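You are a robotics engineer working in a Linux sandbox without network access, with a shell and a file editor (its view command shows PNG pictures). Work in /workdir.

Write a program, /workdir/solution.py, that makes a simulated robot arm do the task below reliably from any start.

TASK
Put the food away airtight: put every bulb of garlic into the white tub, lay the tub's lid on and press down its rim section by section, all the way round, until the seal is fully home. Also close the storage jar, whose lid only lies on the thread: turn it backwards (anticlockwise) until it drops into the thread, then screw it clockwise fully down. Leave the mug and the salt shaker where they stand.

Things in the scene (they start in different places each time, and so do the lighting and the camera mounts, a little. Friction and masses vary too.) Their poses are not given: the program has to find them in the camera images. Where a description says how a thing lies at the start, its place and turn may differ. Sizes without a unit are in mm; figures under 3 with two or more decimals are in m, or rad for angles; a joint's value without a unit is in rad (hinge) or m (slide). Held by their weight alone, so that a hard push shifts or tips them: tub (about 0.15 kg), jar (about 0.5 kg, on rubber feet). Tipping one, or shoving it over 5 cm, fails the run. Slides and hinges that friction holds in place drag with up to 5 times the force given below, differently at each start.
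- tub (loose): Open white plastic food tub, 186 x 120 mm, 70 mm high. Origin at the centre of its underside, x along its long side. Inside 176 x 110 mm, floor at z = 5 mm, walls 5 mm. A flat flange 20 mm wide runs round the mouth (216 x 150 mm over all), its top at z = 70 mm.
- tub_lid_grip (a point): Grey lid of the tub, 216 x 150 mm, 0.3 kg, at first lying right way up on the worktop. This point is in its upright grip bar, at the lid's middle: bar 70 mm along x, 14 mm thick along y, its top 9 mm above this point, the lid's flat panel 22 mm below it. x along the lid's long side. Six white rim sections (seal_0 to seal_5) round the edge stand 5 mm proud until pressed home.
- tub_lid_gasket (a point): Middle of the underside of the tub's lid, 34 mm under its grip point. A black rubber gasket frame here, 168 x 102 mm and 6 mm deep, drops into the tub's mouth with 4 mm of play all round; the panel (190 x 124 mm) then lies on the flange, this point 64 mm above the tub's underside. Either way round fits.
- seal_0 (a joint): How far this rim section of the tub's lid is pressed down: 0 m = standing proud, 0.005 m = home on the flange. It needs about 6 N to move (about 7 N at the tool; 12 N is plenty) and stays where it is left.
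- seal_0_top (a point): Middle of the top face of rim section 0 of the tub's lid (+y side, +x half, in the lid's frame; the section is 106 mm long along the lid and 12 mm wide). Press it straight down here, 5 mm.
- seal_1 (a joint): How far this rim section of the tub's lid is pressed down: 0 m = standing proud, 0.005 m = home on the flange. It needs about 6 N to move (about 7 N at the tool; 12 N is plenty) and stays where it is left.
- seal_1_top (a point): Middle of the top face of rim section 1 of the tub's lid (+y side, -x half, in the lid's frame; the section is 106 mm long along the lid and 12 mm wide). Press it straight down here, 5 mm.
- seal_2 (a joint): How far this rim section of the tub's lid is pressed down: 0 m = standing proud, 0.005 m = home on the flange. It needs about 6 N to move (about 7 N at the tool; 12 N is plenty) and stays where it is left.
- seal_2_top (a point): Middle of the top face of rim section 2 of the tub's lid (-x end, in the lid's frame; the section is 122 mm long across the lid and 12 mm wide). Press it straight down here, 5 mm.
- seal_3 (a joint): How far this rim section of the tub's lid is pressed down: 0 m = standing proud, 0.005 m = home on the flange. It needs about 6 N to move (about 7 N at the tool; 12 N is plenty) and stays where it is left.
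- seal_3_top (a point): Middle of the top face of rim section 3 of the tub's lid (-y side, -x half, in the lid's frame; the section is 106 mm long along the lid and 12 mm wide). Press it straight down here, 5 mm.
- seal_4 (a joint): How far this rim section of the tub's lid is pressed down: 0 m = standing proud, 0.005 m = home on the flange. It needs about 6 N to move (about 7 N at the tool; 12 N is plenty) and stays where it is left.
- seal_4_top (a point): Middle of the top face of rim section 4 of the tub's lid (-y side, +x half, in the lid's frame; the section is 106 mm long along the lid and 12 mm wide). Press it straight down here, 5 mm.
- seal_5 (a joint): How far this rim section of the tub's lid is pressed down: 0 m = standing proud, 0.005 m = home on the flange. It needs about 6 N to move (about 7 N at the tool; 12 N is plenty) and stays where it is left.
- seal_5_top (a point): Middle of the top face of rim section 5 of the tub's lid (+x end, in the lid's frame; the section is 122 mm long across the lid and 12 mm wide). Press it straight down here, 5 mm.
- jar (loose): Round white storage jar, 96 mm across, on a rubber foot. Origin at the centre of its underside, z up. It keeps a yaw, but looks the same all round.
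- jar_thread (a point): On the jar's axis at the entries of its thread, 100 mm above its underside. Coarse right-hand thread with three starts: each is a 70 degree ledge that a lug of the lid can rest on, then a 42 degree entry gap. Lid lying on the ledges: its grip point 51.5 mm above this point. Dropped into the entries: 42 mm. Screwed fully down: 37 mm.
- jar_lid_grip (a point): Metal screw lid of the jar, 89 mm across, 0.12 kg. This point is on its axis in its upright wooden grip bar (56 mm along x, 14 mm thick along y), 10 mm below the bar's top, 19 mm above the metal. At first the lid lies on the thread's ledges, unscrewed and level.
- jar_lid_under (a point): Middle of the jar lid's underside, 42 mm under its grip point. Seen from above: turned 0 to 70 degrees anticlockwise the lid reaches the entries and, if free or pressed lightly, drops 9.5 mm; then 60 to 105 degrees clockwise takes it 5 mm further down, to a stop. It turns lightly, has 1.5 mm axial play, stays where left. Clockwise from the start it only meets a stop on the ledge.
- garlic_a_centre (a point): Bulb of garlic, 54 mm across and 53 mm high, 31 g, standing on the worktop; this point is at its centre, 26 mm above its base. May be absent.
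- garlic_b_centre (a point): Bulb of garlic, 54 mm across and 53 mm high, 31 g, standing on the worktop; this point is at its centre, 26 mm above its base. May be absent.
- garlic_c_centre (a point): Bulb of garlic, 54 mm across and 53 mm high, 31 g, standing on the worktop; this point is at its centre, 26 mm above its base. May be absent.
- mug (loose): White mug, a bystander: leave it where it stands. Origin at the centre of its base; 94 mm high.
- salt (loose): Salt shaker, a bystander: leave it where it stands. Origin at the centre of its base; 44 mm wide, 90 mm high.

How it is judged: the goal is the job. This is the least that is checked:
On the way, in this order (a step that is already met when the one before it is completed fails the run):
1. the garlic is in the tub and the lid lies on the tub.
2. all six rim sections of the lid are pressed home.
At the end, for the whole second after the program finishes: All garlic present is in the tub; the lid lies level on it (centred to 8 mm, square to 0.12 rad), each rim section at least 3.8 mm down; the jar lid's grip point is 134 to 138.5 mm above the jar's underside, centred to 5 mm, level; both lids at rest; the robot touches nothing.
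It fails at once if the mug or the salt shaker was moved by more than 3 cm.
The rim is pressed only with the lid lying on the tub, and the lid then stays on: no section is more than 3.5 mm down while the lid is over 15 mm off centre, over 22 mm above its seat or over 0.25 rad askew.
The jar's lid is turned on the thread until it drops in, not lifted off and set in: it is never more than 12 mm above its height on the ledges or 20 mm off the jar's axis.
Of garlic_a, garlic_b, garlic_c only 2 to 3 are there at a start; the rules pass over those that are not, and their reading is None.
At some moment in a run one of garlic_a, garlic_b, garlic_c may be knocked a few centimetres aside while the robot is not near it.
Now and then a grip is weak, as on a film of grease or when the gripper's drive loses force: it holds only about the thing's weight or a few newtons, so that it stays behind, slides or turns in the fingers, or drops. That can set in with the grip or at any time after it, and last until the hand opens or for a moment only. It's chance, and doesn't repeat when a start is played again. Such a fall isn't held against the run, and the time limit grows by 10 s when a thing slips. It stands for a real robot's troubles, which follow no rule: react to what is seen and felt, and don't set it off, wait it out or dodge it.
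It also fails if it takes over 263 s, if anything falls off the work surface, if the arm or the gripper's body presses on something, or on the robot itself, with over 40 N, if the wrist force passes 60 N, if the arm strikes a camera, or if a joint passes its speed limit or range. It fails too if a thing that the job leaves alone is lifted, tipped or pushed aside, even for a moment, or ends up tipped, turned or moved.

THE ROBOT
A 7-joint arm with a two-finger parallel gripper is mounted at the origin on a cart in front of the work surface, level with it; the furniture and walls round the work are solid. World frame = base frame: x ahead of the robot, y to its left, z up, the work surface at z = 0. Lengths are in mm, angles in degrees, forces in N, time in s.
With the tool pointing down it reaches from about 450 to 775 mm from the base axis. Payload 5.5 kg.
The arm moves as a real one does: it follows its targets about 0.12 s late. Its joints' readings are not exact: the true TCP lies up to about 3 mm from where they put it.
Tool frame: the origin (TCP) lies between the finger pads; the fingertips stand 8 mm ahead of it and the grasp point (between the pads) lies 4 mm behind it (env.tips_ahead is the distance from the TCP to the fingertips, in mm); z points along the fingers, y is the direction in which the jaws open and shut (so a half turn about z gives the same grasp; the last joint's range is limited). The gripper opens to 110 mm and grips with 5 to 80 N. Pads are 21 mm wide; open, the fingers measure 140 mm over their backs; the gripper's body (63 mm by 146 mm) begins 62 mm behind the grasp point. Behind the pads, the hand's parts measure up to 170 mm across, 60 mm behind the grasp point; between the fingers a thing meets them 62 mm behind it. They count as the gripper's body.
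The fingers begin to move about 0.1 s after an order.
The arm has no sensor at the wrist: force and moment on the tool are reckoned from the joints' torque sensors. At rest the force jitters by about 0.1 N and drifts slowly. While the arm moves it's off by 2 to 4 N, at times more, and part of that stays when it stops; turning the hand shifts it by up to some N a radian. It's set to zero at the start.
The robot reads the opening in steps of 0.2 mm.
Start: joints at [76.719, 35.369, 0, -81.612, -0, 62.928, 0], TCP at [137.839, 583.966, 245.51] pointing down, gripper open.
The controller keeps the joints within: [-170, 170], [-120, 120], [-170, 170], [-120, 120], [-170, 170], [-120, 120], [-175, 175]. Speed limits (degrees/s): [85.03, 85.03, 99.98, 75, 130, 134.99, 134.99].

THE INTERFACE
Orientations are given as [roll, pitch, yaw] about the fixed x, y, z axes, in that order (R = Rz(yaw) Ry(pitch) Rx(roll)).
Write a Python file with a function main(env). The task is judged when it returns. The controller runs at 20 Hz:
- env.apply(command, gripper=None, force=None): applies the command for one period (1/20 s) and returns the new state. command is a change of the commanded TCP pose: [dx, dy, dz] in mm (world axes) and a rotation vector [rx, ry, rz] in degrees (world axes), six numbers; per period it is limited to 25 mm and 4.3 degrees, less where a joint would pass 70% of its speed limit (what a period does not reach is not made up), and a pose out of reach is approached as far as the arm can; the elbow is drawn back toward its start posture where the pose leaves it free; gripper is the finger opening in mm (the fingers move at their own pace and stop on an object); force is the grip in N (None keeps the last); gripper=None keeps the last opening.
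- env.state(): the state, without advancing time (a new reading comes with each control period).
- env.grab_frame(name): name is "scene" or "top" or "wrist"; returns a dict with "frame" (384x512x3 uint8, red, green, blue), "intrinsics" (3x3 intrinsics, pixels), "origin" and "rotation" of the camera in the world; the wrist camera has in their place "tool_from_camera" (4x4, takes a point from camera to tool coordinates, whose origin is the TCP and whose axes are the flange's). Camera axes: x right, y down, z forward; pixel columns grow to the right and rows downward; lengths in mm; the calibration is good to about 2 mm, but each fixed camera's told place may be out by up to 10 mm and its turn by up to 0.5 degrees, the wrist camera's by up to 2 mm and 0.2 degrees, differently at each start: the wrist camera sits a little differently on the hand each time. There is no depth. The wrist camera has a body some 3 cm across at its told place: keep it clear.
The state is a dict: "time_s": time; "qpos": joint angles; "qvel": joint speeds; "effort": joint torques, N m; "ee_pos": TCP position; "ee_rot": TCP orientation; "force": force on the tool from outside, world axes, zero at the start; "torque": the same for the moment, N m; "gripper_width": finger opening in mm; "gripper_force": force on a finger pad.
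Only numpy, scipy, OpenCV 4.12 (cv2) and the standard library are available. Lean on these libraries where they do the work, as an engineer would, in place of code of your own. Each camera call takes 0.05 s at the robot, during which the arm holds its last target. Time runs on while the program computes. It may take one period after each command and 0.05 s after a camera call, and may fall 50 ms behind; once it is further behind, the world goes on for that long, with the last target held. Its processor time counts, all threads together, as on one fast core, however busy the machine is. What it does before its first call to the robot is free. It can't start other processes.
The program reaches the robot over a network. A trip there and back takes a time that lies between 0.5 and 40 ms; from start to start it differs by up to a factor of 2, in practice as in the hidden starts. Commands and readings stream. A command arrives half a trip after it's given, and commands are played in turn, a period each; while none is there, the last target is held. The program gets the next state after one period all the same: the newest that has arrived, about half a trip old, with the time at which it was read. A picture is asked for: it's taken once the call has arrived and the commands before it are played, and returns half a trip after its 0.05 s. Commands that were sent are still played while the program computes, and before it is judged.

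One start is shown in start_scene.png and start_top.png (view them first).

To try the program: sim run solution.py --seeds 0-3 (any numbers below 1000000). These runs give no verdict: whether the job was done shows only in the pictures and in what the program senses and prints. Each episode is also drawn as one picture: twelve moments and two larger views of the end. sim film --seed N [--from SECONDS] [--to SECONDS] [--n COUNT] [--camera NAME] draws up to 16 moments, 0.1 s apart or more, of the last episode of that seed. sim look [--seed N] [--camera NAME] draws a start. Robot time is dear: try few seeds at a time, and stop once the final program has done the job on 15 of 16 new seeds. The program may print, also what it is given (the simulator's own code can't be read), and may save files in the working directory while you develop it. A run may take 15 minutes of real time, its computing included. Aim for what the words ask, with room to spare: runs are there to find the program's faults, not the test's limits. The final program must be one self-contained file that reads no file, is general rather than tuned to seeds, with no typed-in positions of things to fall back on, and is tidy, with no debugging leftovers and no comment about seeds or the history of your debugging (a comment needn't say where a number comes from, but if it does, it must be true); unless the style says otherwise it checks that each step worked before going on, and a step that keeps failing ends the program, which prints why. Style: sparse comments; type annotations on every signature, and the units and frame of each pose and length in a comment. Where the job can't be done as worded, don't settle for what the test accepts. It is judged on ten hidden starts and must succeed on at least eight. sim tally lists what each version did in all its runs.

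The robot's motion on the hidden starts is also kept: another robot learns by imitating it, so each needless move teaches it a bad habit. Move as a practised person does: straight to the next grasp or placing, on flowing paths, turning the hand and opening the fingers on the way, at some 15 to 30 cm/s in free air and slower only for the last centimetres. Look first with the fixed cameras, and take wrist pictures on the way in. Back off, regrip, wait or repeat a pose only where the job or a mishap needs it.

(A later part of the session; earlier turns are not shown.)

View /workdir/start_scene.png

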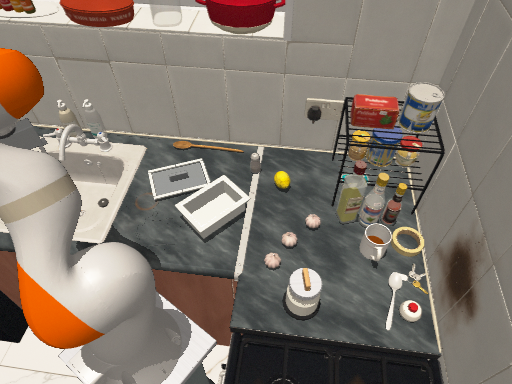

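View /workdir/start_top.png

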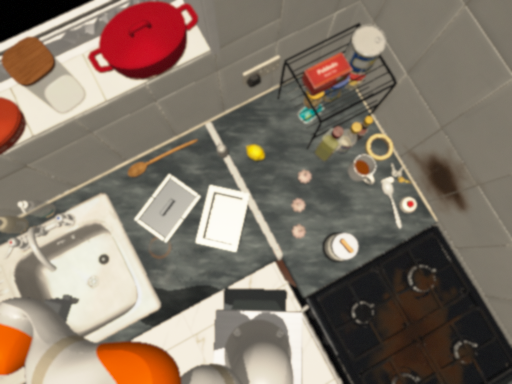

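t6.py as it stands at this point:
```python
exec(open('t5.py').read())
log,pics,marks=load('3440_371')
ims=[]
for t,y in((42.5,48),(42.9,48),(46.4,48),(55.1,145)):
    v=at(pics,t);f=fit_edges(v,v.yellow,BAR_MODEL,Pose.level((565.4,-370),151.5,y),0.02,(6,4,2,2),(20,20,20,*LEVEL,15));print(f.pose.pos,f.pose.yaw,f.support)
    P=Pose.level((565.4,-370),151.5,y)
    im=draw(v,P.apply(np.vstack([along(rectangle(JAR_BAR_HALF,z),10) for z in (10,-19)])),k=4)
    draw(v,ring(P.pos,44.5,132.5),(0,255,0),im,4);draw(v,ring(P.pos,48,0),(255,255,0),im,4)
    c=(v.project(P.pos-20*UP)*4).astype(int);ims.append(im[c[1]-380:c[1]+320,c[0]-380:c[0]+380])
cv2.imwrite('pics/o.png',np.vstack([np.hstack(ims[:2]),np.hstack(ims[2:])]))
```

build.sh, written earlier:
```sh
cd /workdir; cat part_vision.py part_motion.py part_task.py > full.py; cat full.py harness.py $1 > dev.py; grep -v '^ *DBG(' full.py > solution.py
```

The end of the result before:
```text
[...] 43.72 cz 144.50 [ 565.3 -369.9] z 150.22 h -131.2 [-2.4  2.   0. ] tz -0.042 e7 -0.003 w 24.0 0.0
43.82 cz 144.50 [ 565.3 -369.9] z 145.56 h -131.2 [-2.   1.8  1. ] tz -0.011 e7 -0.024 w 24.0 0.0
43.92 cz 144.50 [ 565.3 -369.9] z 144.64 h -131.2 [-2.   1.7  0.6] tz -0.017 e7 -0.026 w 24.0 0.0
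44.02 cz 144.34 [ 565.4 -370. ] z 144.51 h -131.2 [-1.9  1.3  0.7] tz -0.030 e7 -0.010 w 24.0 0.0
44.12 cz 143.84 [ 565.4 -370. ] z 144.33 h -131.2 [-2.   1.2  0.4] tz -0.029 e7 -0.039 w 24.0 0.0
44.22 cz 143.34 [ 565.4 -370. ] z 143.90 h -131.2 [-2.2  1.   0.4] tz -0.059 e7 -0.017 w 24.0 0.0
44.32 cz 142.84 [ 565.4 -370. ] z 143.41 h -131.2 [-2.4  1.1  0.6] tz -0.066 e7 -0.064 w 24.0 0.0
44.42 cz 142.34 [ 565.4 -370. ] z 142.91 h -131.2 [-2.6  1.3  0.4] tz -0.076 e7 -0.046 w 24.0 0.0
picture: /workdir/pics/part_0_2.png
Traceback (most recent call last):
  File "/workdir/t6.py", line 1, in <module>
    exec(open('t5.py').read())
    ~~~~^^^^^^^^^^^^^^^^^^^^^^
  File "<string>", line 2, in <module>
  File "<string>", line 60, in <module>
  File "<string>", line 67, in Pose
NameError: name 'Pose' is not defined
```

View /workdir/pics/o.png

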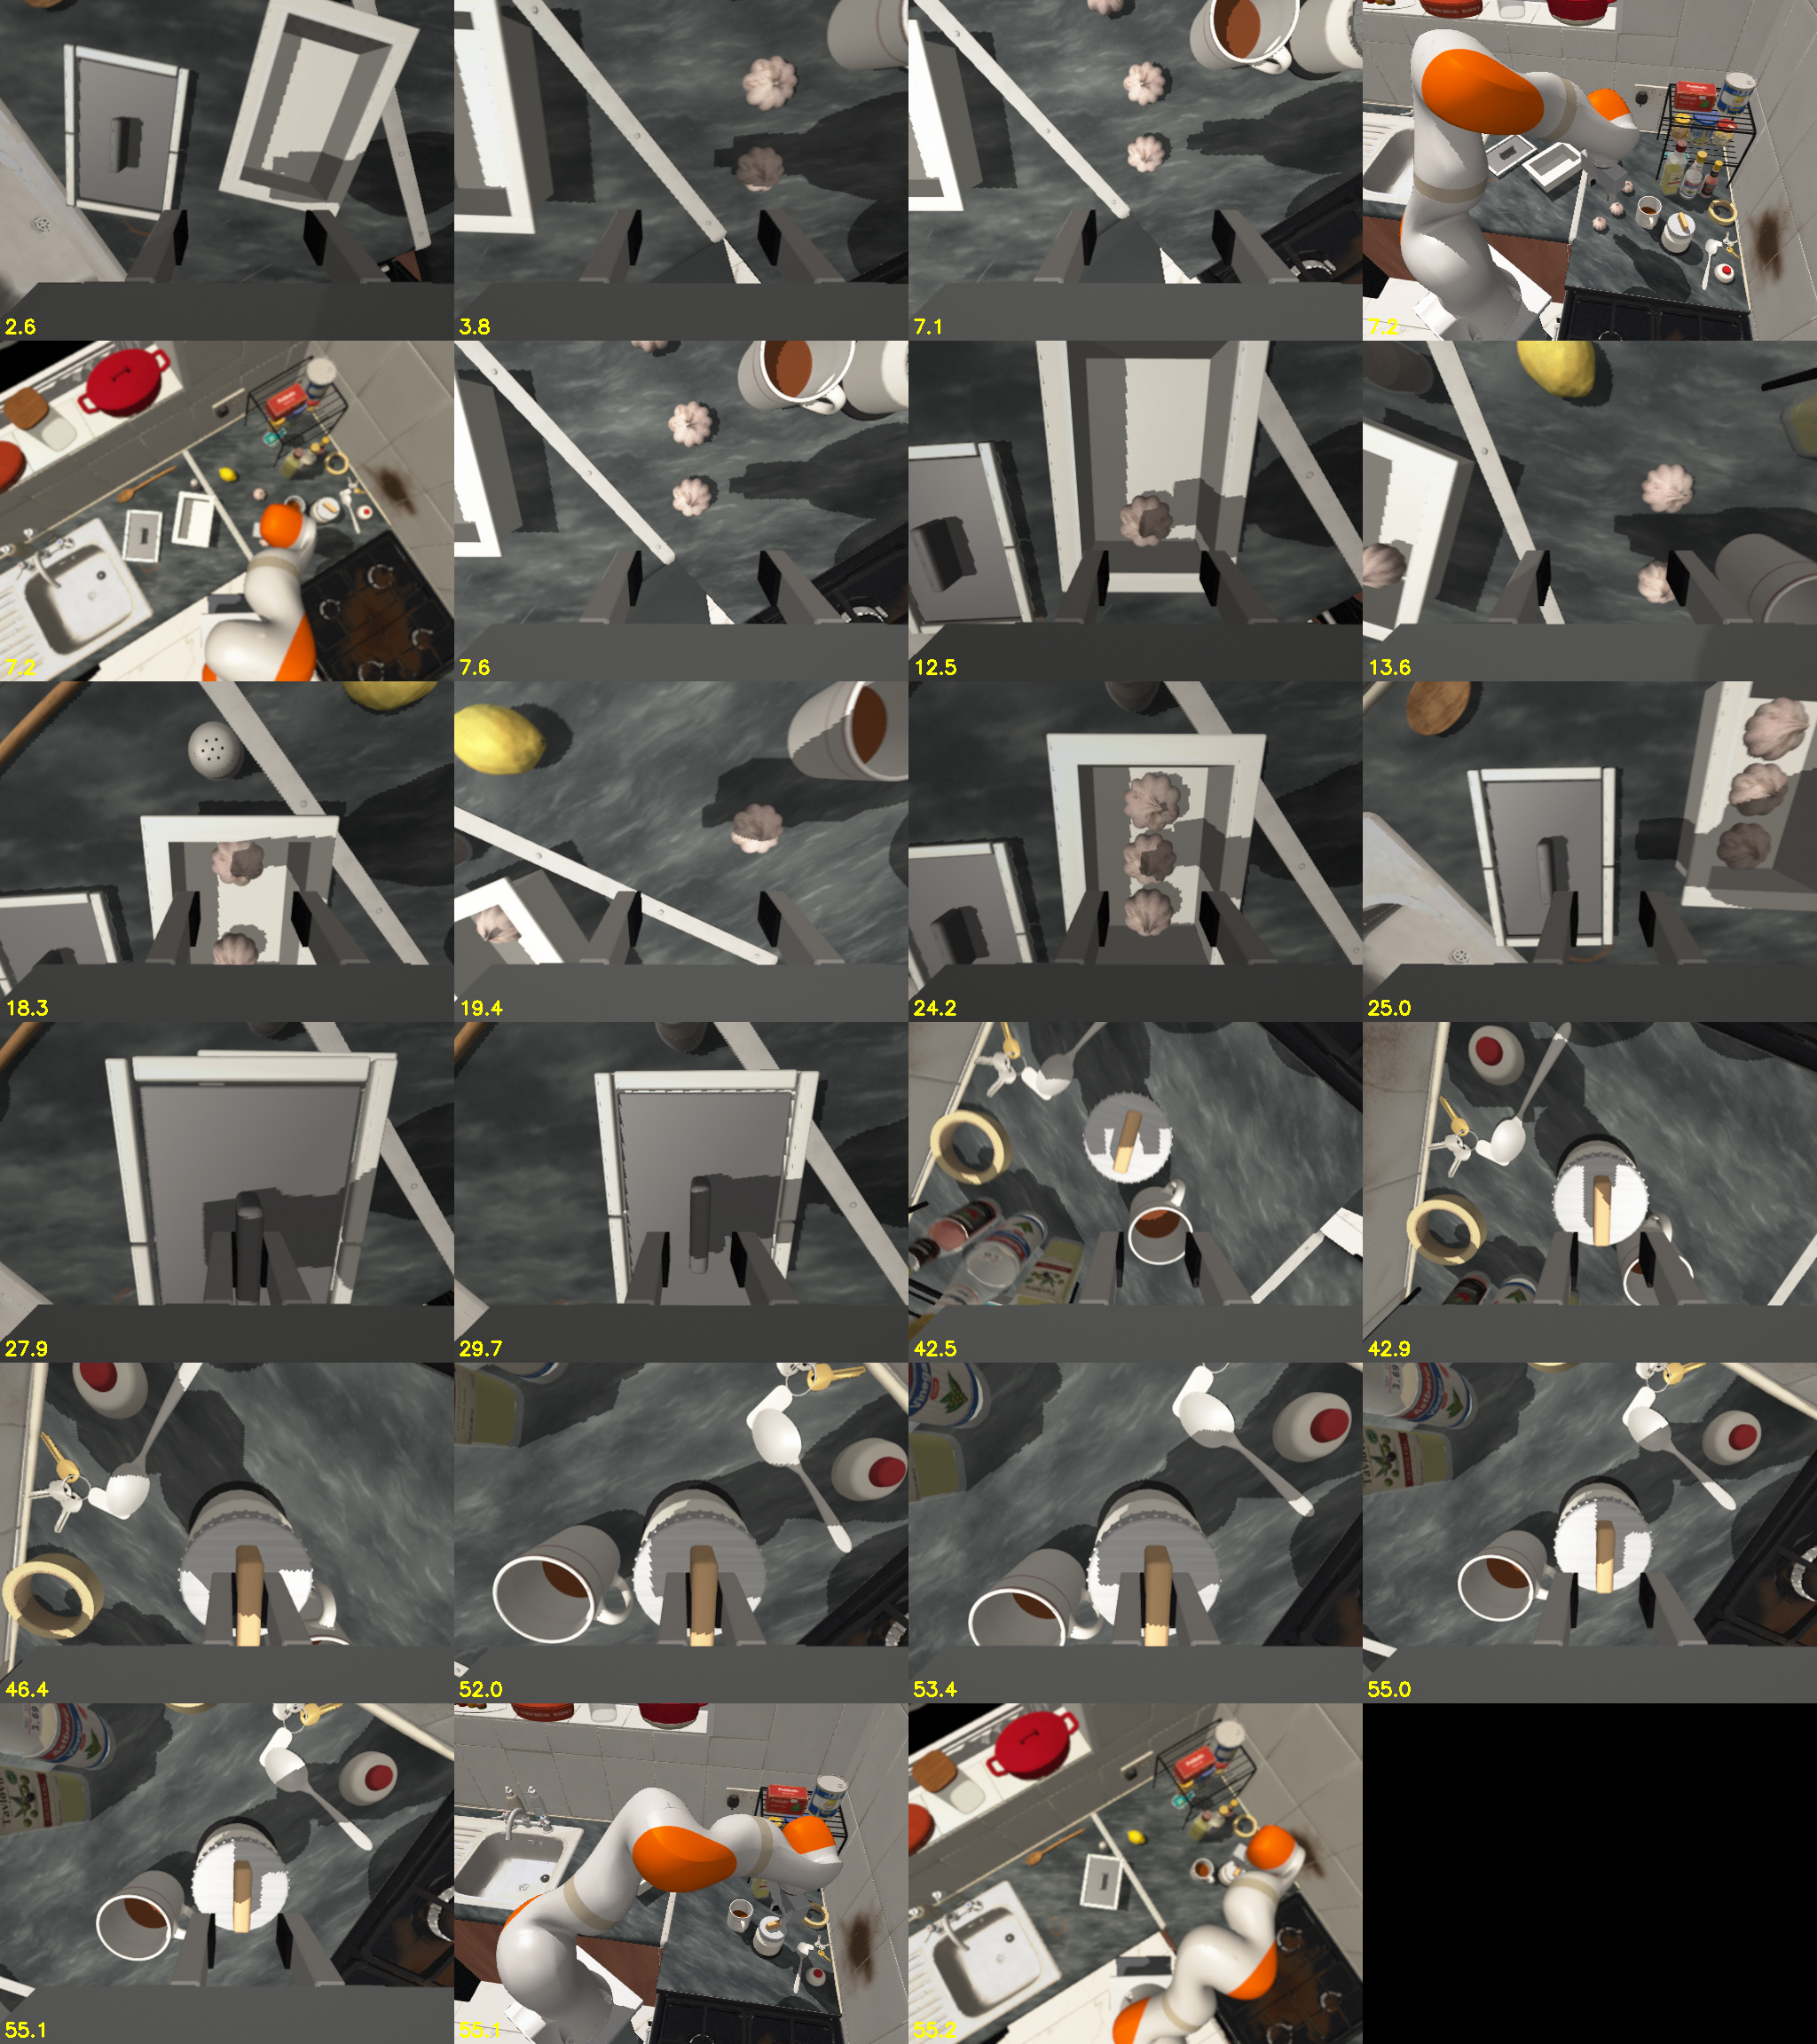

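```bash
cd /workdir; sed -i "2s/.*/from full import */" t5.py; python3 t6.py
```

View /workdir/pics/o.png

```text
[ 564.68 -369.17  142.45] 47.738135797217254 1.0
[ 566.27 -368.29  143.01] 48.198988222438196 1.0
[ 567.15 -367.79  141.32] 48.5830941403344 1.0
[ 563.55 -368.97  142.23] 144.22691234677887 1.0
```

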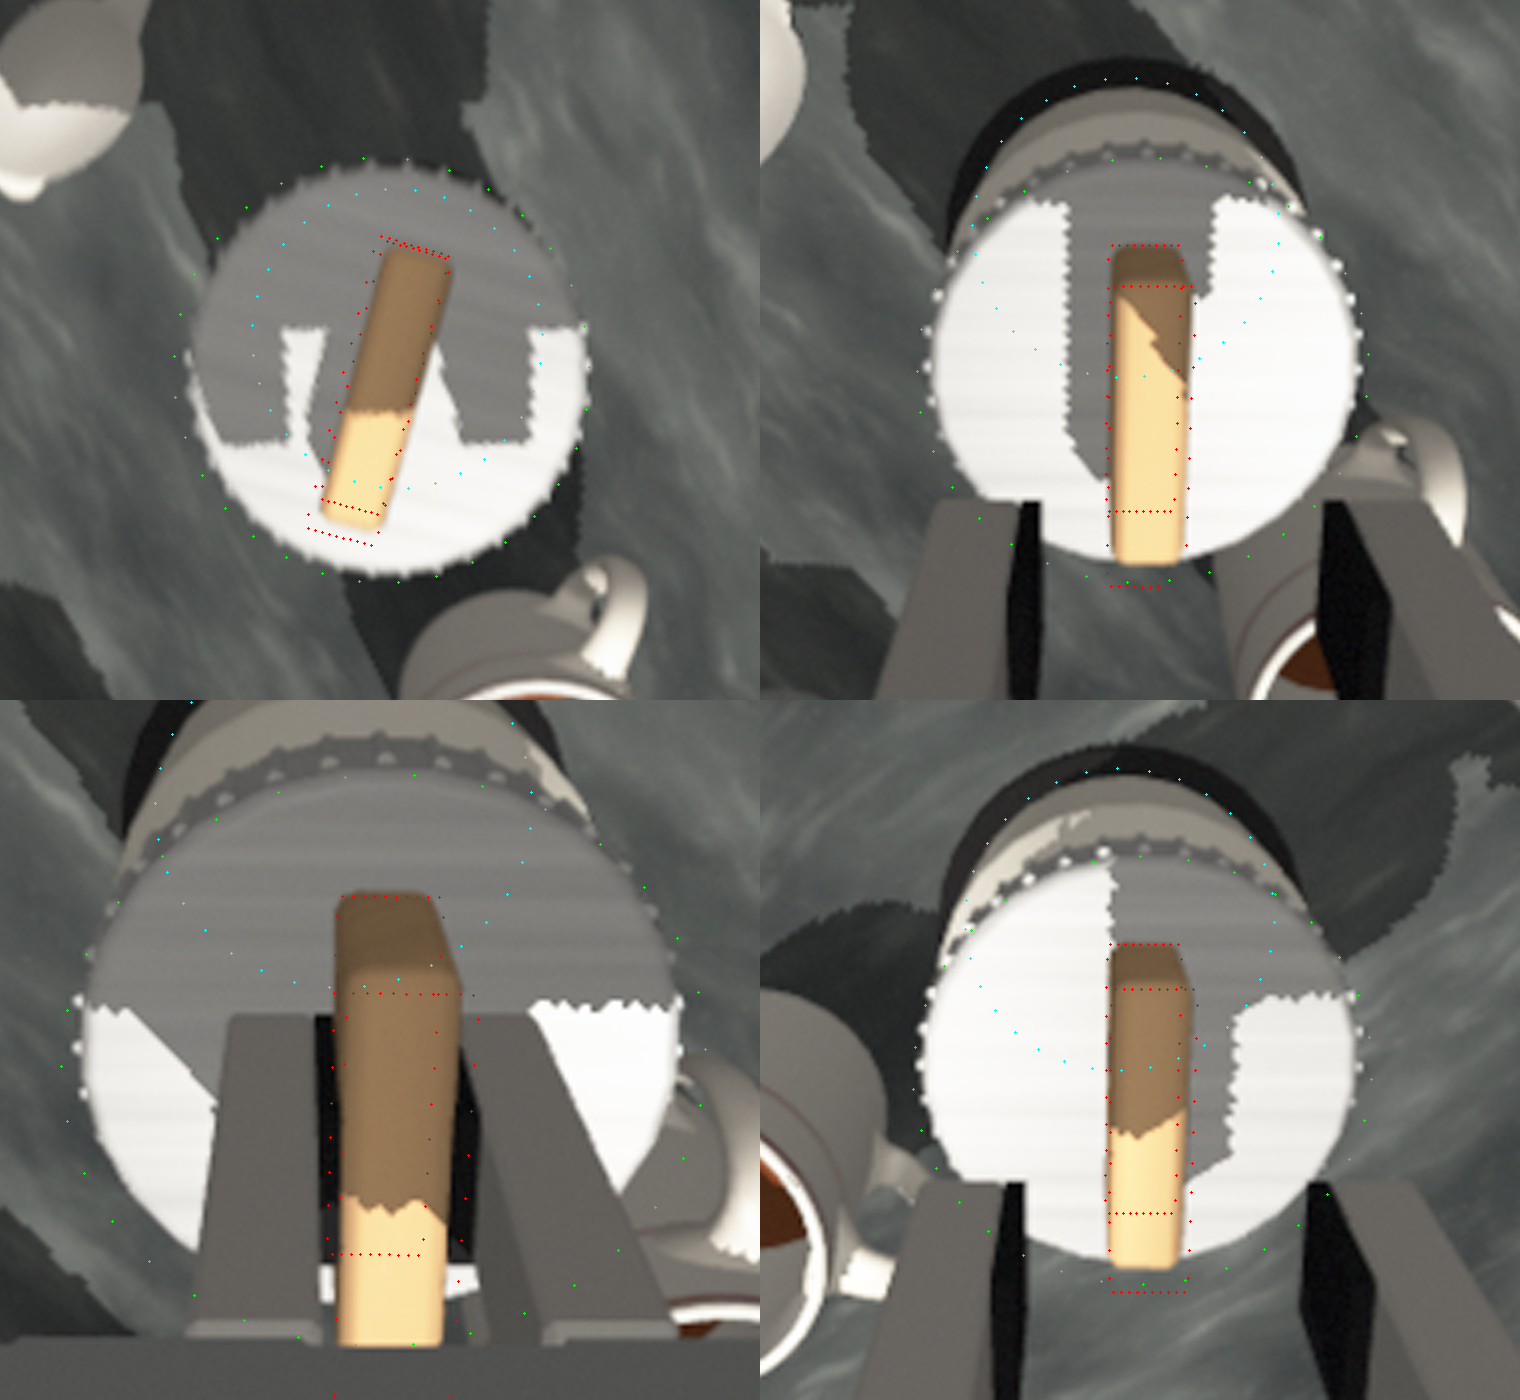

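```bash
cd /workdir; cat > t7.py <<'E'
exec(open('t5.py').read())
import glob
log,pics=pickle.load(open('ex1.pkl','rb'))
w=[p for p in pics if p[0]=='wrist']
for i in(13,15):
    v=view(w[i]);f=fit_edges(v,v.yellow,BAR_MODEL,Pose.level((565.4,-370),148,48),0.02,(6,4,2,2),(20,20,20,*LEVEL,15));print(f.pose.pos,f.pose.yaw,f.support)
def V(f): return View(f['frame'],np.array(f['intrinsics']),Pose(np.array(f['origin']),Rotation.from_euler('xyz',f['rotation'],degrees=True)))
ims=[]
for fn in sorted(glob.glob('d/s*.pkl')):
    d=pickle.load(open(fn,'rb'));top,sc=V(d['top']),V(d['scene'])
    tub,lid=find_tub_and_lid(top);jar=find_jar(top)
    f=[fit_edges(v,v.grey,TUB_MODEL,tub,8,(30,14,6),(30,30,.1,.1,.1,5)) for v in(top,sc)]
    sc=replace(sc,camera=sc.camera.shifted(f[0].pose.pos-f[1].pose.pos))
    P=[];uv=[]
    for v in (top,sc):
        g=fit_edges(v,v.yellow,BAR_MODEL,jar,0.02,(20,10,6),(30,30,.1,*LEVEL,15));uv.append(v.project(g.pose.pos))
        Rm=v.camera.rot.as_matrix().T;P.append(v.intrinsics@np.c_[Rm,-Rm@v.camera.pos])
    X=cv2.triangulatePoints(*P,*uv)[:,0];print(X[:3]/X[3])
    c=uv[1].astype(int);ims.append(cv2.resize(sc.image[c[1]-18:c[1]+42,c[0]-27:c[0]+23,::-1],None,fx=6,fy=6,interpolation=cv2.INTER_CUBIC))
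ims.append(ims[0]*0)
cv2.imwrite('pics/o.png',np.vstack([np.hstack(ims[i:i+5]) for i in(0,5,10)]))
E
python3 t7.py
```

View /workdir/pics/o.png

```text
[ 558.68 -370.94  135.8 ] 47.585844577011635 1.0
[ 559.38 -366.13  135.75] 47.745760437716854 1.0
[ 384.51 -271.63  139.46]
[ 436.22 -245.87  147.94]
[ 506.23 -317.77  147.71]
[ 434.65 -248.6   161.55]
[ 567.86 -367.04  149.2 ]
[ 463.78 -324.84  146.61]
[ 458.75 -306.71  143.98]
[ 484.17 -248.82  139.56]
[ 491.05 -346.25  147.57]
[ 456.58 -260.05  163.61]
[ 519.92 -249.83  144.28]
[ 467.56 -361.54  145.02]
[ 425.31 -303.66  143.51]
[ 530.84 -368.31  152.49]
```

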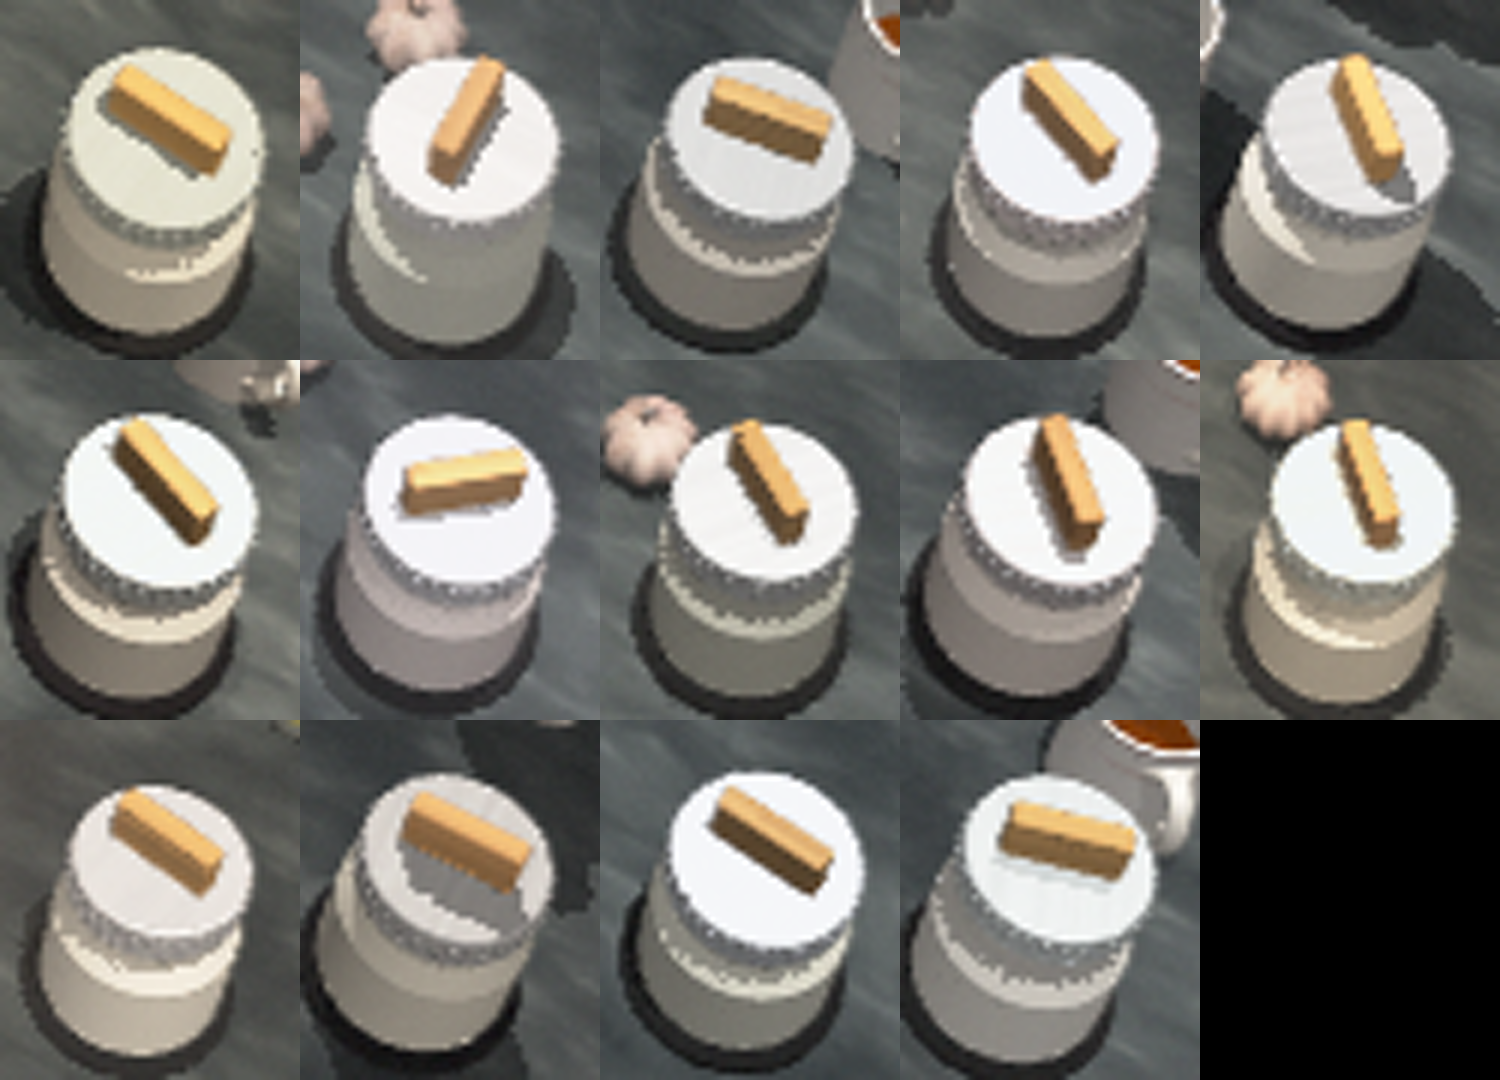

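```bash
cd /workdir; cat > x_jar.py <<'E'

def _main(env):
    cv2.setNumThreads(1)
    job=Job(env); job.fly_over_tub(); arm=job.arm
    radial = azimuth(job.jar.pos)
    heading = radial - 10 + wrap(job.jar.yaw - radial + 10, 180)
    arm.opening=40
    arm.glide([at_height(arm.target,245),hand_pose(job.jar.pos,245,heading)])
    def see(search=(6,3,2)):
        view=arm.wrist_view()[0]
        fit = fit_edges(view, view.yellow, BAR_MODEL, job.jar, 0.02, search, (20, 20, 10, *LEVEL, 15))
        DBG('jar', fit.pose.pos, fit.pose.yaw, fit.support, 'h',heading, 'tz',float(arm.state['torque'][2]),arm.width,arm.state['gripper_force']); job.jar=fit.pose
    for z in (215,190,165):
        arm.hold(.3); see((20,10,4,2))
        heading += wrap(job.jar.yaw - heading, 180)
        arm.glide([hand_pose(job.jar.pos,z,heading)])
    arm.hold(.3);see(); xy=job.jar.pos.copy()
    arm.opening=22
    arm.glide([hand_pose(xy,146,heading)]);arm.hold(.2)
    arm.glide([hand_pose(xy,124,heading)],speed=6,until=arm.pushed(4));arm.halt();arm.hold(.2)
    z=arm.pose.pos[2];DBG('touch',z)
    arm.glide([hand_pose(xy,z+1.5,heading)]);arm.opening=15.5;arm.hold(.4);see()
    for d in [12]*9+[-15]*10:
        heading+=d; job.jar=Pose.level(job.jar.pos,job.jar.pos[2],job.jar.yaw+d)
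        arm.glide([hand_pose(xy,z+1.5,heading)],speed=160);arm.hold(.15);see((8,4,2))
    arm.release(40);arm.glide([hand_pose(xy,200,heading)]);arm.hold(.3);see()
E
sh build.sh x_jar.py; sim run dev.py --seeds 2-3
```

```text
seed 2: ran (29.99 s, 0.26 s of it while the program computed)
  peaks (forces smoothed over 0.04 s; joint_speed as a share of its limit): {'wrist_N': 9.96, 'joint_speed': 0.44}
  printed:
    2.52 tub [542.82 177.04  69.59] -9.86 0.99
    5.53 jar [ 566.12 -368.12  141.59] 48.04 1.0 h -130.0 tz -0.06 39.93 0.0
    6.34 jar [ 566.53 -367.72  141.45] 48.2 1.0 h -131.96 tz 0.0 39.93 0.0
    7.11 jar [ 566.35 -368.01  142.73] 48.17 1.0 h -131.8 tz -0.05 39.93 0.0
    7.88 jar [ 566.25 -368.07  143.05] 48.07 1.0 h -131.83 tz -0.08 39.93 0.0
    11.19 touch 132.53
    11.69 jar [ 566.94 -367.44  140.98] 47.84 1.0 h -131.83 tz -0.13 15.49 0.0
    12.46 jar [ 566.79 -366.18  138.53] 55.92 0.95 h -119.83 tz -0.05 15.49 0.33
    13.22 jar [ 566.49 -365.81  137.73] 67.63 0.95 h -107.83 tz -0.06 15.49 0.39
    13.98 jar [ 565.89 -365.63  137.15] 78.86 0.95 h -95.83 tz -0.13 15.49 3.95
    14.74 jar [ 565.57 -365.73  137.12] 90.5 0.95 h -83.83 tz -0.06 15.49 3.97
    15.50 jar [ 565.1  -365.99  137.33] 102.63 0.95 h -71.83 tz -0.02 15.49 3.98
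    16.26 jar [ 564.63 -366.28  137.19] 114.72 1.0 h -59.83 tz -0.11 15.49 4.01
    17.02 jar [ 564.36 -366.67  137.43] 126.64 1.0 h -47.83 tz -0.09 15.49 4.17
    17.78 jar [ 564.   -367.05  137.14] 138.67 1.0 h -35.83 tz -0.03 15.49 4.19
    18.55 jar [ 563.77 -367.55  136.95] 150.67 1.0 h -23.83 tz 0.05 15.49 4.24
    19.42 jar [ 565.89 -366.18  140.65] 142.37 1.0 h -38.83 tz 0.09 15.49 0.26
    20.28 jar [ 566.38 -367.02  142.51] 128.96 1.0 h -53.83 tz 0.11 15.49 0.24
    21.15 jar [ 566.7  -367.33  142.96] 114.22 1.0 h -68.83 tz 0.17 15.49 0.42
    22.01 jar [ 566.68 -367.79  142.69] 99.69 1.0 h -83.83 tz -0.11 15.49 0.39
    22.87 jar [ 566.7  -367.78  142.46] 84.7 1.0 h -98.83 tz 0.01 15.49 0.5
    23.73 jar [ 566.92 -367.56  141.96] 69.54 1.0 h -113.83 tz -0.06 15.49 0.45
    24.58 jar [ 567.33 -367.45  141.36] 54.54 1.0 h -128.83 tz -0.06 15.49 0.57
    25.45 jar [ 567.74 -367.1   139.42] 41.0 0.95 h -143.83 tz -0.02 15.49 3.52
    26.32 jar [ 567.86 -367.02  139.03] 26.93 1.0 h -158.83 tz -0.04 15.49 3.7
    27.18 jar [ 568.06 -367.42  138.98] 12.06 1.0 h -173.83 tz -0.0 15.49 3.7
    28.45 jar [ 568.17 -367.95  137.49] 12.11 1.0 h -173.83 tz -0.1 39.93 0.0
    log 3440_371
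seed 3: ran (29.7 s, 0.36 s of it while the program computed)
  peaks (forces smoothed over 0.04 s; joint_speed as a share of its limit): {'wrist_N': 7.69, 'joint_speed': 0.41}
  printed:
    2.92 tub [441.04  20.62  70.16] 1.55 0.96
    5.18 jar [ 508.21 -314.07  144.52] -73.0 1.0 h -70.0 tz 0.07 39.93 0.0
    5.99 jar [ 508.06 -313.72  144.3 ] -73.08 1.0 h -73.0 tz 0.04 39.93 0.0
    6.76 jar [ 508.04 -313.76  144.38] -73.14 1.0 h -73.08 tz 0.07 39.93 0.0
    7.53 jar [ 508.11 -313.89  144.85] -73.07 0.99 h -73.14 tz 0.11 39.93 0.0
    10.84 touch 132.34
    11.34 jar [ 508.11 -313.09  144.02] -73.47 1.0 h -73.14 tz 0.08 15.49 0.0
    12.11 jar [ 507.62 -312.87  142.13] -65.01 0.95 h -61.14 tz 0.06 15.49 0.37
    12.88 jar [ 507.32 -312.58  141.08] -54.56 0.95 h -49.14 tz -0.04 15.49 4.32
    13.64 jar [ 507.04 -312.67  140.8 ] -42.82 0.91 h -37.14 tz -0.11 15.49 4.38
    14.40 jar [ 506.68 -312.88  140.44] -30.95 0.91 h -25.14 tz -0.06 15.49 4.58
    15.16 jar [ 506.41 -313.23  140.19] -18.86 0.91 h -13.14 tz -0.02 15.49 4.61
    15.92 jar [ 506.14 -313.6   139.76] -6.92 0.87 h -1.14 tz -0.06 15.49 4.63
    16.68 jar [ 506.06 -313.98  139.57] 4.87 0.87 h 10.86 tz -0.08 15.49 4.67
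    17.44 jar [ 506.34 -314.5   139.99] 17.47 0.91 h 22.86 tz -0.14 15.49 4.71
    18.21 jar [ 506.34 -314.83  139.68] 29.07 0.87 h 34.86 tz -0.03 15.49 4.72
    19.07 jar [ 506.45 -312.6   142.79] 20.42 0.95 h 19.86 tz 0.09 15.49 0.32
    19.94 jar [ 507.56 -312.6   144.61] 6.85 1.0 h 4.86 tz 0.04 15.49 0.32
    20.81 jar [ 508.14 -312.7   145.3 ] -7.62 1.0 h -10.14 tz 0.12 15.49 0.34
    21.68 jar [ 508.52 -312.85  144.39] -22.54 1.0 h -25.14 tz 0.13 15.49 0.14
    22.53 jar [ 508.93 -313.25  143.8 ] -37.18 1.0 h -40.14 tz 0.12 15.49 0.17
    23.39 jar [ 509.13 -313.88  143.52] -51.64 1.0 h -55.14 tz 0.05 15.49 0.16
    24.25 jar [ 508.6  -314.05  141.58] -65.8 1.0 h -70.14 tz 0.09 15.49 0.29
    25.11 jar [ 508.36 -314.13  141.46] -79.9 1.0 h -85.14 tz 0.21 15.49 3.63
    25.98 jar [ 508.23 -314.29  141.69] -94.78 1.0 h -100.14 tz 0.15 15.49 3.61
    26.84 jar [ 508.14 -314.27  141.42] -109.84 1.0 h -115.14 tz 0.13 15.49 3.57
    28.11 jar [ 508.36 -314.21  139.81] -109.54 1.0 h -115.14 tz -0.02 39.93 0.0
    log 3588_370
seed 2 drawn, picture: /workdir/pics/film_18_2.png
seed 3 drawn, picture: /workdir/pics/film_18_3.png
2 run
```

```bash
cd /workdir; cat > t8.py <<'E'
exec(open('t5.py').read())
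import glob
log,pics=pickle.load(open('ex1.pkl','rb'))
S=[p[1]['frame'] for p in pics if p[0]=='scene']
print('jar crop diff t0 vs t7',np.abs(S[0][235:290,330:380].astype(int)-S[1][235:290,330:380]).mean())
ims=[];res=[]
for fn in sorted(glob.glob('d/s*.pkl')):
    d=pickle.load(open(fn,'rb'));f=d['wrist'];T=np.array(f['tool_from_camera'])
    v=View(f['frame'],np.array(f['intrinsics']),Pose(T[:3,3],Rotation.from_matrix(T[:3,:3])))
    w=d['state']['gripper_width']
    pad=np.vstack([rectangle((10.5,1.75),z) for z in (8,-22)])
    M=[Outline(pad+[0,s*(w/2+1.75),0],-1) for s in(-1,1)]
    g=fit_edges(v,np.minimum(v.grey,22),M,Pose.level((0,0),0,0),2,(4,2,1),(3,3,3,.01,.01,.01));print(g.pose.pos,g.support);res.append(g.pose.pos)
    if len(ims)<4:
        v2=replace(v,image=np.clip(v.image.astype(int)*3,0,255).astype('u1'))
        im=draw(v2,g.pose.apply(np.vstack([silhouette(v,g.pose,m)[0] for m in M])),k=6)
        ims.append(np.hstack([im[6*228:6*305,6*140:6*200],im[6*228:6*305,6*360:6*420]]))
print(np.mean(res,0),np.std(res,0))
cv2.imwrite('pics/o.png',np.vstack([np.hstack(ims[:2]),np.hstack(ims[2:])]))
E
python3 t8.py
```

View /workdir/pics/o.png

```text
jar crop diff t0 vs t7 2.254424242424242
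[-0.03 -0.8   0.39] 0.20588235294117646
[ 3.01 -0.74  4.99] 0.46534653465346537
[ 1.92 -0.22 -1.04] 0.330188679245283
[-0.6  -0.05  0.37] 0.14563106796116504
[ 1.07  0.19 -1.3 ] 0.411214953271028
[ 0.15 -0.07 -0.84] 0.4095238095238095
[ 1.92 -0.71  3.99] 0.4752475247524752
[ 1.67 -0.84  1.63] 0.3627450980392157
[-2.36  0.79  2.45] 0.1188118811881188
[ 1.51 -0.07  0.16] 0.3235294117647059
[ 2.83 -0.04  3.45] 0.40594059405940597
[ 1.09 -0.12 -1.01] 0.41509433962264153
[ 1.16 -1.33  1.13] 0.3431372549019608
[-2.22  0.58  2.21] 0.19801980198019803
[ 0.79 -0.24  1.19] [1.59 0.56 1.94]
```

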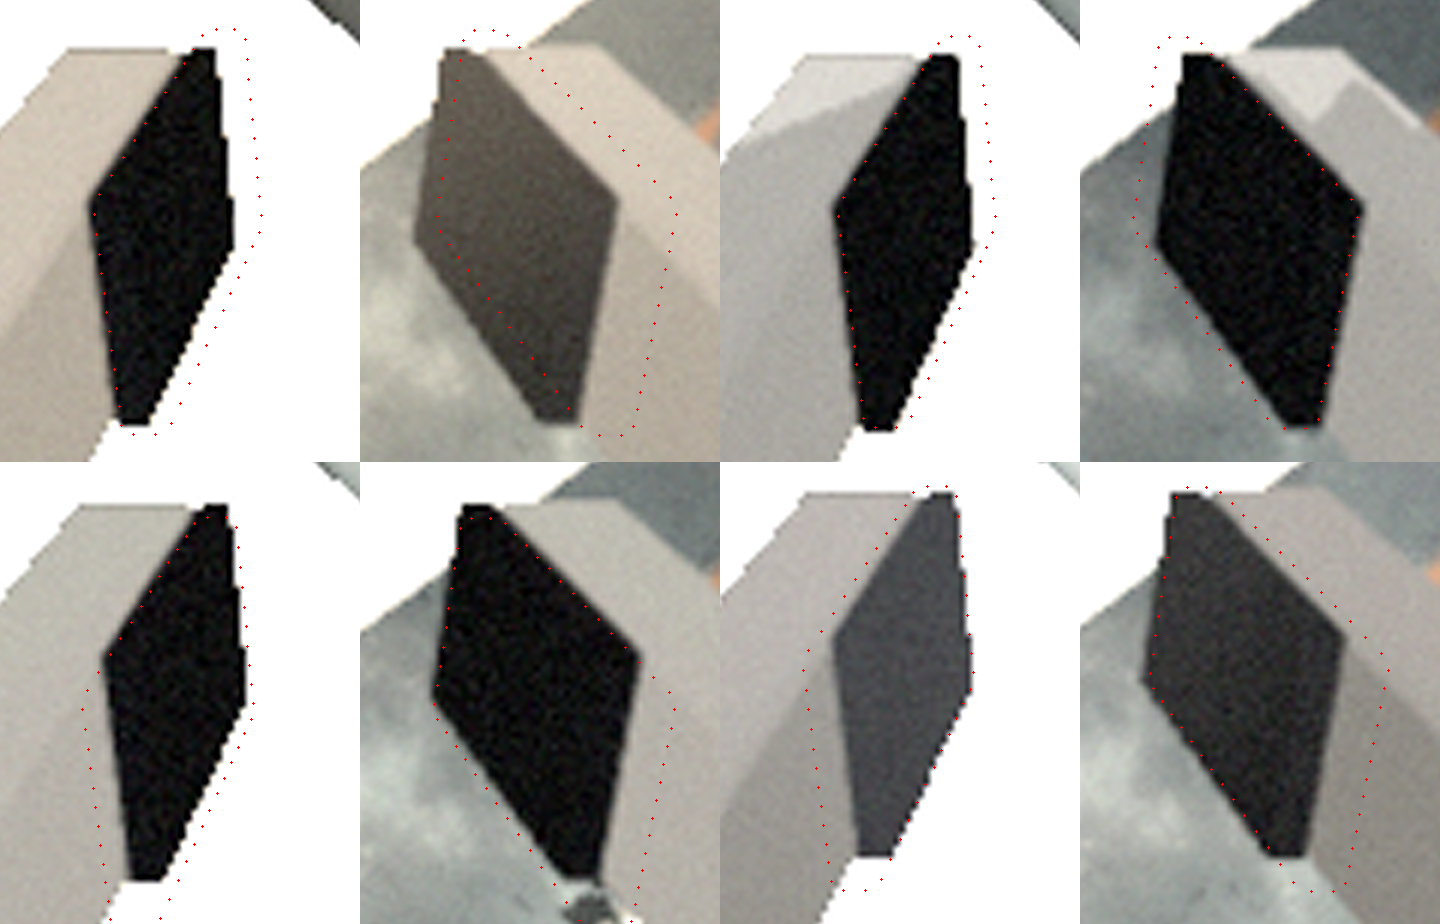

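```bash
cd /workdir; cat > t8.py <<'E'
exec(open('t5.py').read())
import glob
VS=[]
for fn in sorted(glob.glob('d/s*.pkl')):
    d=pickle.load(open(fn,'rb'));f=d['wrist'];T=np.array(f['tool_from_camera'])
    VS.append((View(f['frame'],np.array(f['intrinsics']),Pose(T[:3,3],Rotation.from_matrix(T[:3,:3]))),d['state']['gripper_width']))
for hx,th,z1 in((10.5,3,-16),(10.5,3.5,-16),(10.5,2.5,-16),(10.5,3,-15),(11,3,-16)):
  res=[]
  for v,w in VS:
    pad=np.vstack([rectangle((hx,th/2),z) for z in (8,z1)])
    M=[Outline(pad+[0,s*(w/2+th/2),0],-1) for s in(-1,1)]
    g=fit_edges(v,np.minimum(v.grey,45),M,Pose.level((0,0),0,0),2,(4,2,1),(3,3,3,.01,.01,.01));res.append([*g.pose.pos,g.support])
  print(hx,th,z1,np.mean(res,0),np.std(res,0))
  if (hx,th,z1)==(10.5,3,-16):print(np.array(res))
E
python3 t8.py
cat > t9.py <<'E'
exec(open('t5.py').read())
log,pics=pickle.load(open('ex1.pkl','rb'))
w=[p for p in pics if p[0]=='wrist']
log2,pics2,_=load('3440_371')
vs=[view(w[13]),view(w[15])]+[at(pics2,t) for t in(5.6,6.4,7.1,7.9)]
for r in (0.5,1,1.5,2,3):
    ball=Rotation.create_group("I").apply([[0.15,0.33,0.93]])*r
    pts=(np.vstack([rectangle(JAR_BAR_HALF,z,r) for z in (10-r,-19+r)])[:,None]+ball).reshape(-1,3)
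    M=[Outline(pts)]
    print(r,*[fit_edges(v,v.yellow,M,Pose.level((565.4,-370),146,48),0.02,(6,4,2,2),(20,20,20,*LEVEL,15)).pose.pos for v in vs])
    print(' lin',*[fit_edges(v,np.minimum(v.yellow,0.25),M,Pose.level((565.4,-370),146,48),0.02,(6,4,2,2),(20,20,20,*LEVEL,15)).pose.pos for v in vs])
E
python3 t9.py
```

```text
10.5 3 -16 [ 1.01  0.01 -2.16  0.9 ] [0.93 0.74 0.83 0.05]
[[ 1.45  1.45 -2.17  1.  ]
 [ 1.75 -0.57 -2.54  0.91]
 [ 0.55  0.   -2.69  0.92]
 [ 0.19  0.06 -0.53  0.93]
 [ 2.49 -0.25 -1.94  0.87]
 [-0.76 -0.42 -1.19  0.93]
 [ 0.58 -0.54 -3.54  0.91]
 [ 0.53  0.61 -2.67  0.93]
 [ 0.54 -0.77 -2.5   0.79]
 [ 1.19  0.73 -2.52  0.91]
 [ 1.96  1.35 -0.95  0.93]
 [ 2.66 -0.68 -1.35  0.81]
 [ 0.02  0.21 -3.08  0.9 ]
 [ 1.   -1.   -2.62  0.85]]
10.5 3.5 -16 [ 1.68 -0.06 -1.21  0.89] [0.89 0.76 0.85 0.04]
10.5 2.5 -16 [ 0.63  0.1  -3.09  0.89] [0.92 0.74 0.84 0.02]
10.5 3 -15 [ 1.07 -0.04 -3.11  0.84] [0.95 0.74 0.84 0.05]
11 3 -16 [ 1.25  0.02 -2.19  0.73] [0.71 0.74 0.83 0.1 ]
0.5 [ 553.7  -371.6   125.34] [ 555.18 -364.3   127.47] [ 569.02 -363.67  125.84] [ 569.35 -363.3   126.29] [ 568.92 -364.07  132.19] [ 568.8  -364.16  134.13]
 lin [ 555.79 -371.31  129.51] [ 556.64 -364.88  130.07] [ 568.15 -365.13  131.67] [ 568.76 -364.23  129.34] [ 568.22 -365.21  135.49] [ 568.23 -365.15  136.91]
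1 [ 555.1  -371.34  128.08] [ 556.8  -364.99  130.44] [ 568.67 -364.24  128.24] [ 568.83 -364.13  129.41] [ 568.43 -364.82  134.35] [ 568.28 -364.95  136.05]
 lin [ 557.39 -371.09  132.8 ] [ 558.3  -365.52  133.02] [ 567.87 -365.48  132.88] [ 568.18 -365.17  132.93] [ 567.73 -365.92  137.17] [ 567.69 -365.92  138.5 ]
1.5 [ 556.82 -371.14  131.71] [ 558.48 -365.68  133.51] [ 568.4  -364.69  130.22] [ 568.28 -365.05  133.  ] [ 567.96 -365.52  136.4 ] [ 567.7  -365.8   137.88]
 lin [ 559.05 -370.88  136.22] [ 559.9  -366.22  135.99] [ 567.49 -366.01  134.64] [ 567.56 -366.18  136.41] [ 567.24 -366.63  139.08] [ 567.15 -366.69  140.  ]
2 [ 558.68 -370.93  135.55] [ 560.2  -366.39  136.65] [ 567.89 -365.48  133.2 ] [ 567.79 -365.86  135.98] [ 567.4  -366.35  138.54] [ 567.14 -366.65  139.96]
 lin [ 560.53 -370.66  139.19] [ 561.58 -366.94  139.09] [ 567.03 -366.73  137.21] [ 567.05 -367.    139.39] [ 566.73 -367.4   141.09] [ 566.61 -367.48  141.73]
3 [ 561.51 -370.49  141.25] [ 563.7  -367.82  143.01] [ 566.96 -366.89  138.17] [ 566.65 -367.57  141.13] [ 566.39 -367.87  142.62] [ 566.15 -368.13  143.42]
 lin [ 563.01 -370.23  144.18] [ 565.08 -368.36  145.45] [ 566.25 -367.94  141.36] [ 566.12 -368.38  143.63] [ 565.85 -368.7   144.79] [ 565.76 -368.71  144.69]
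```

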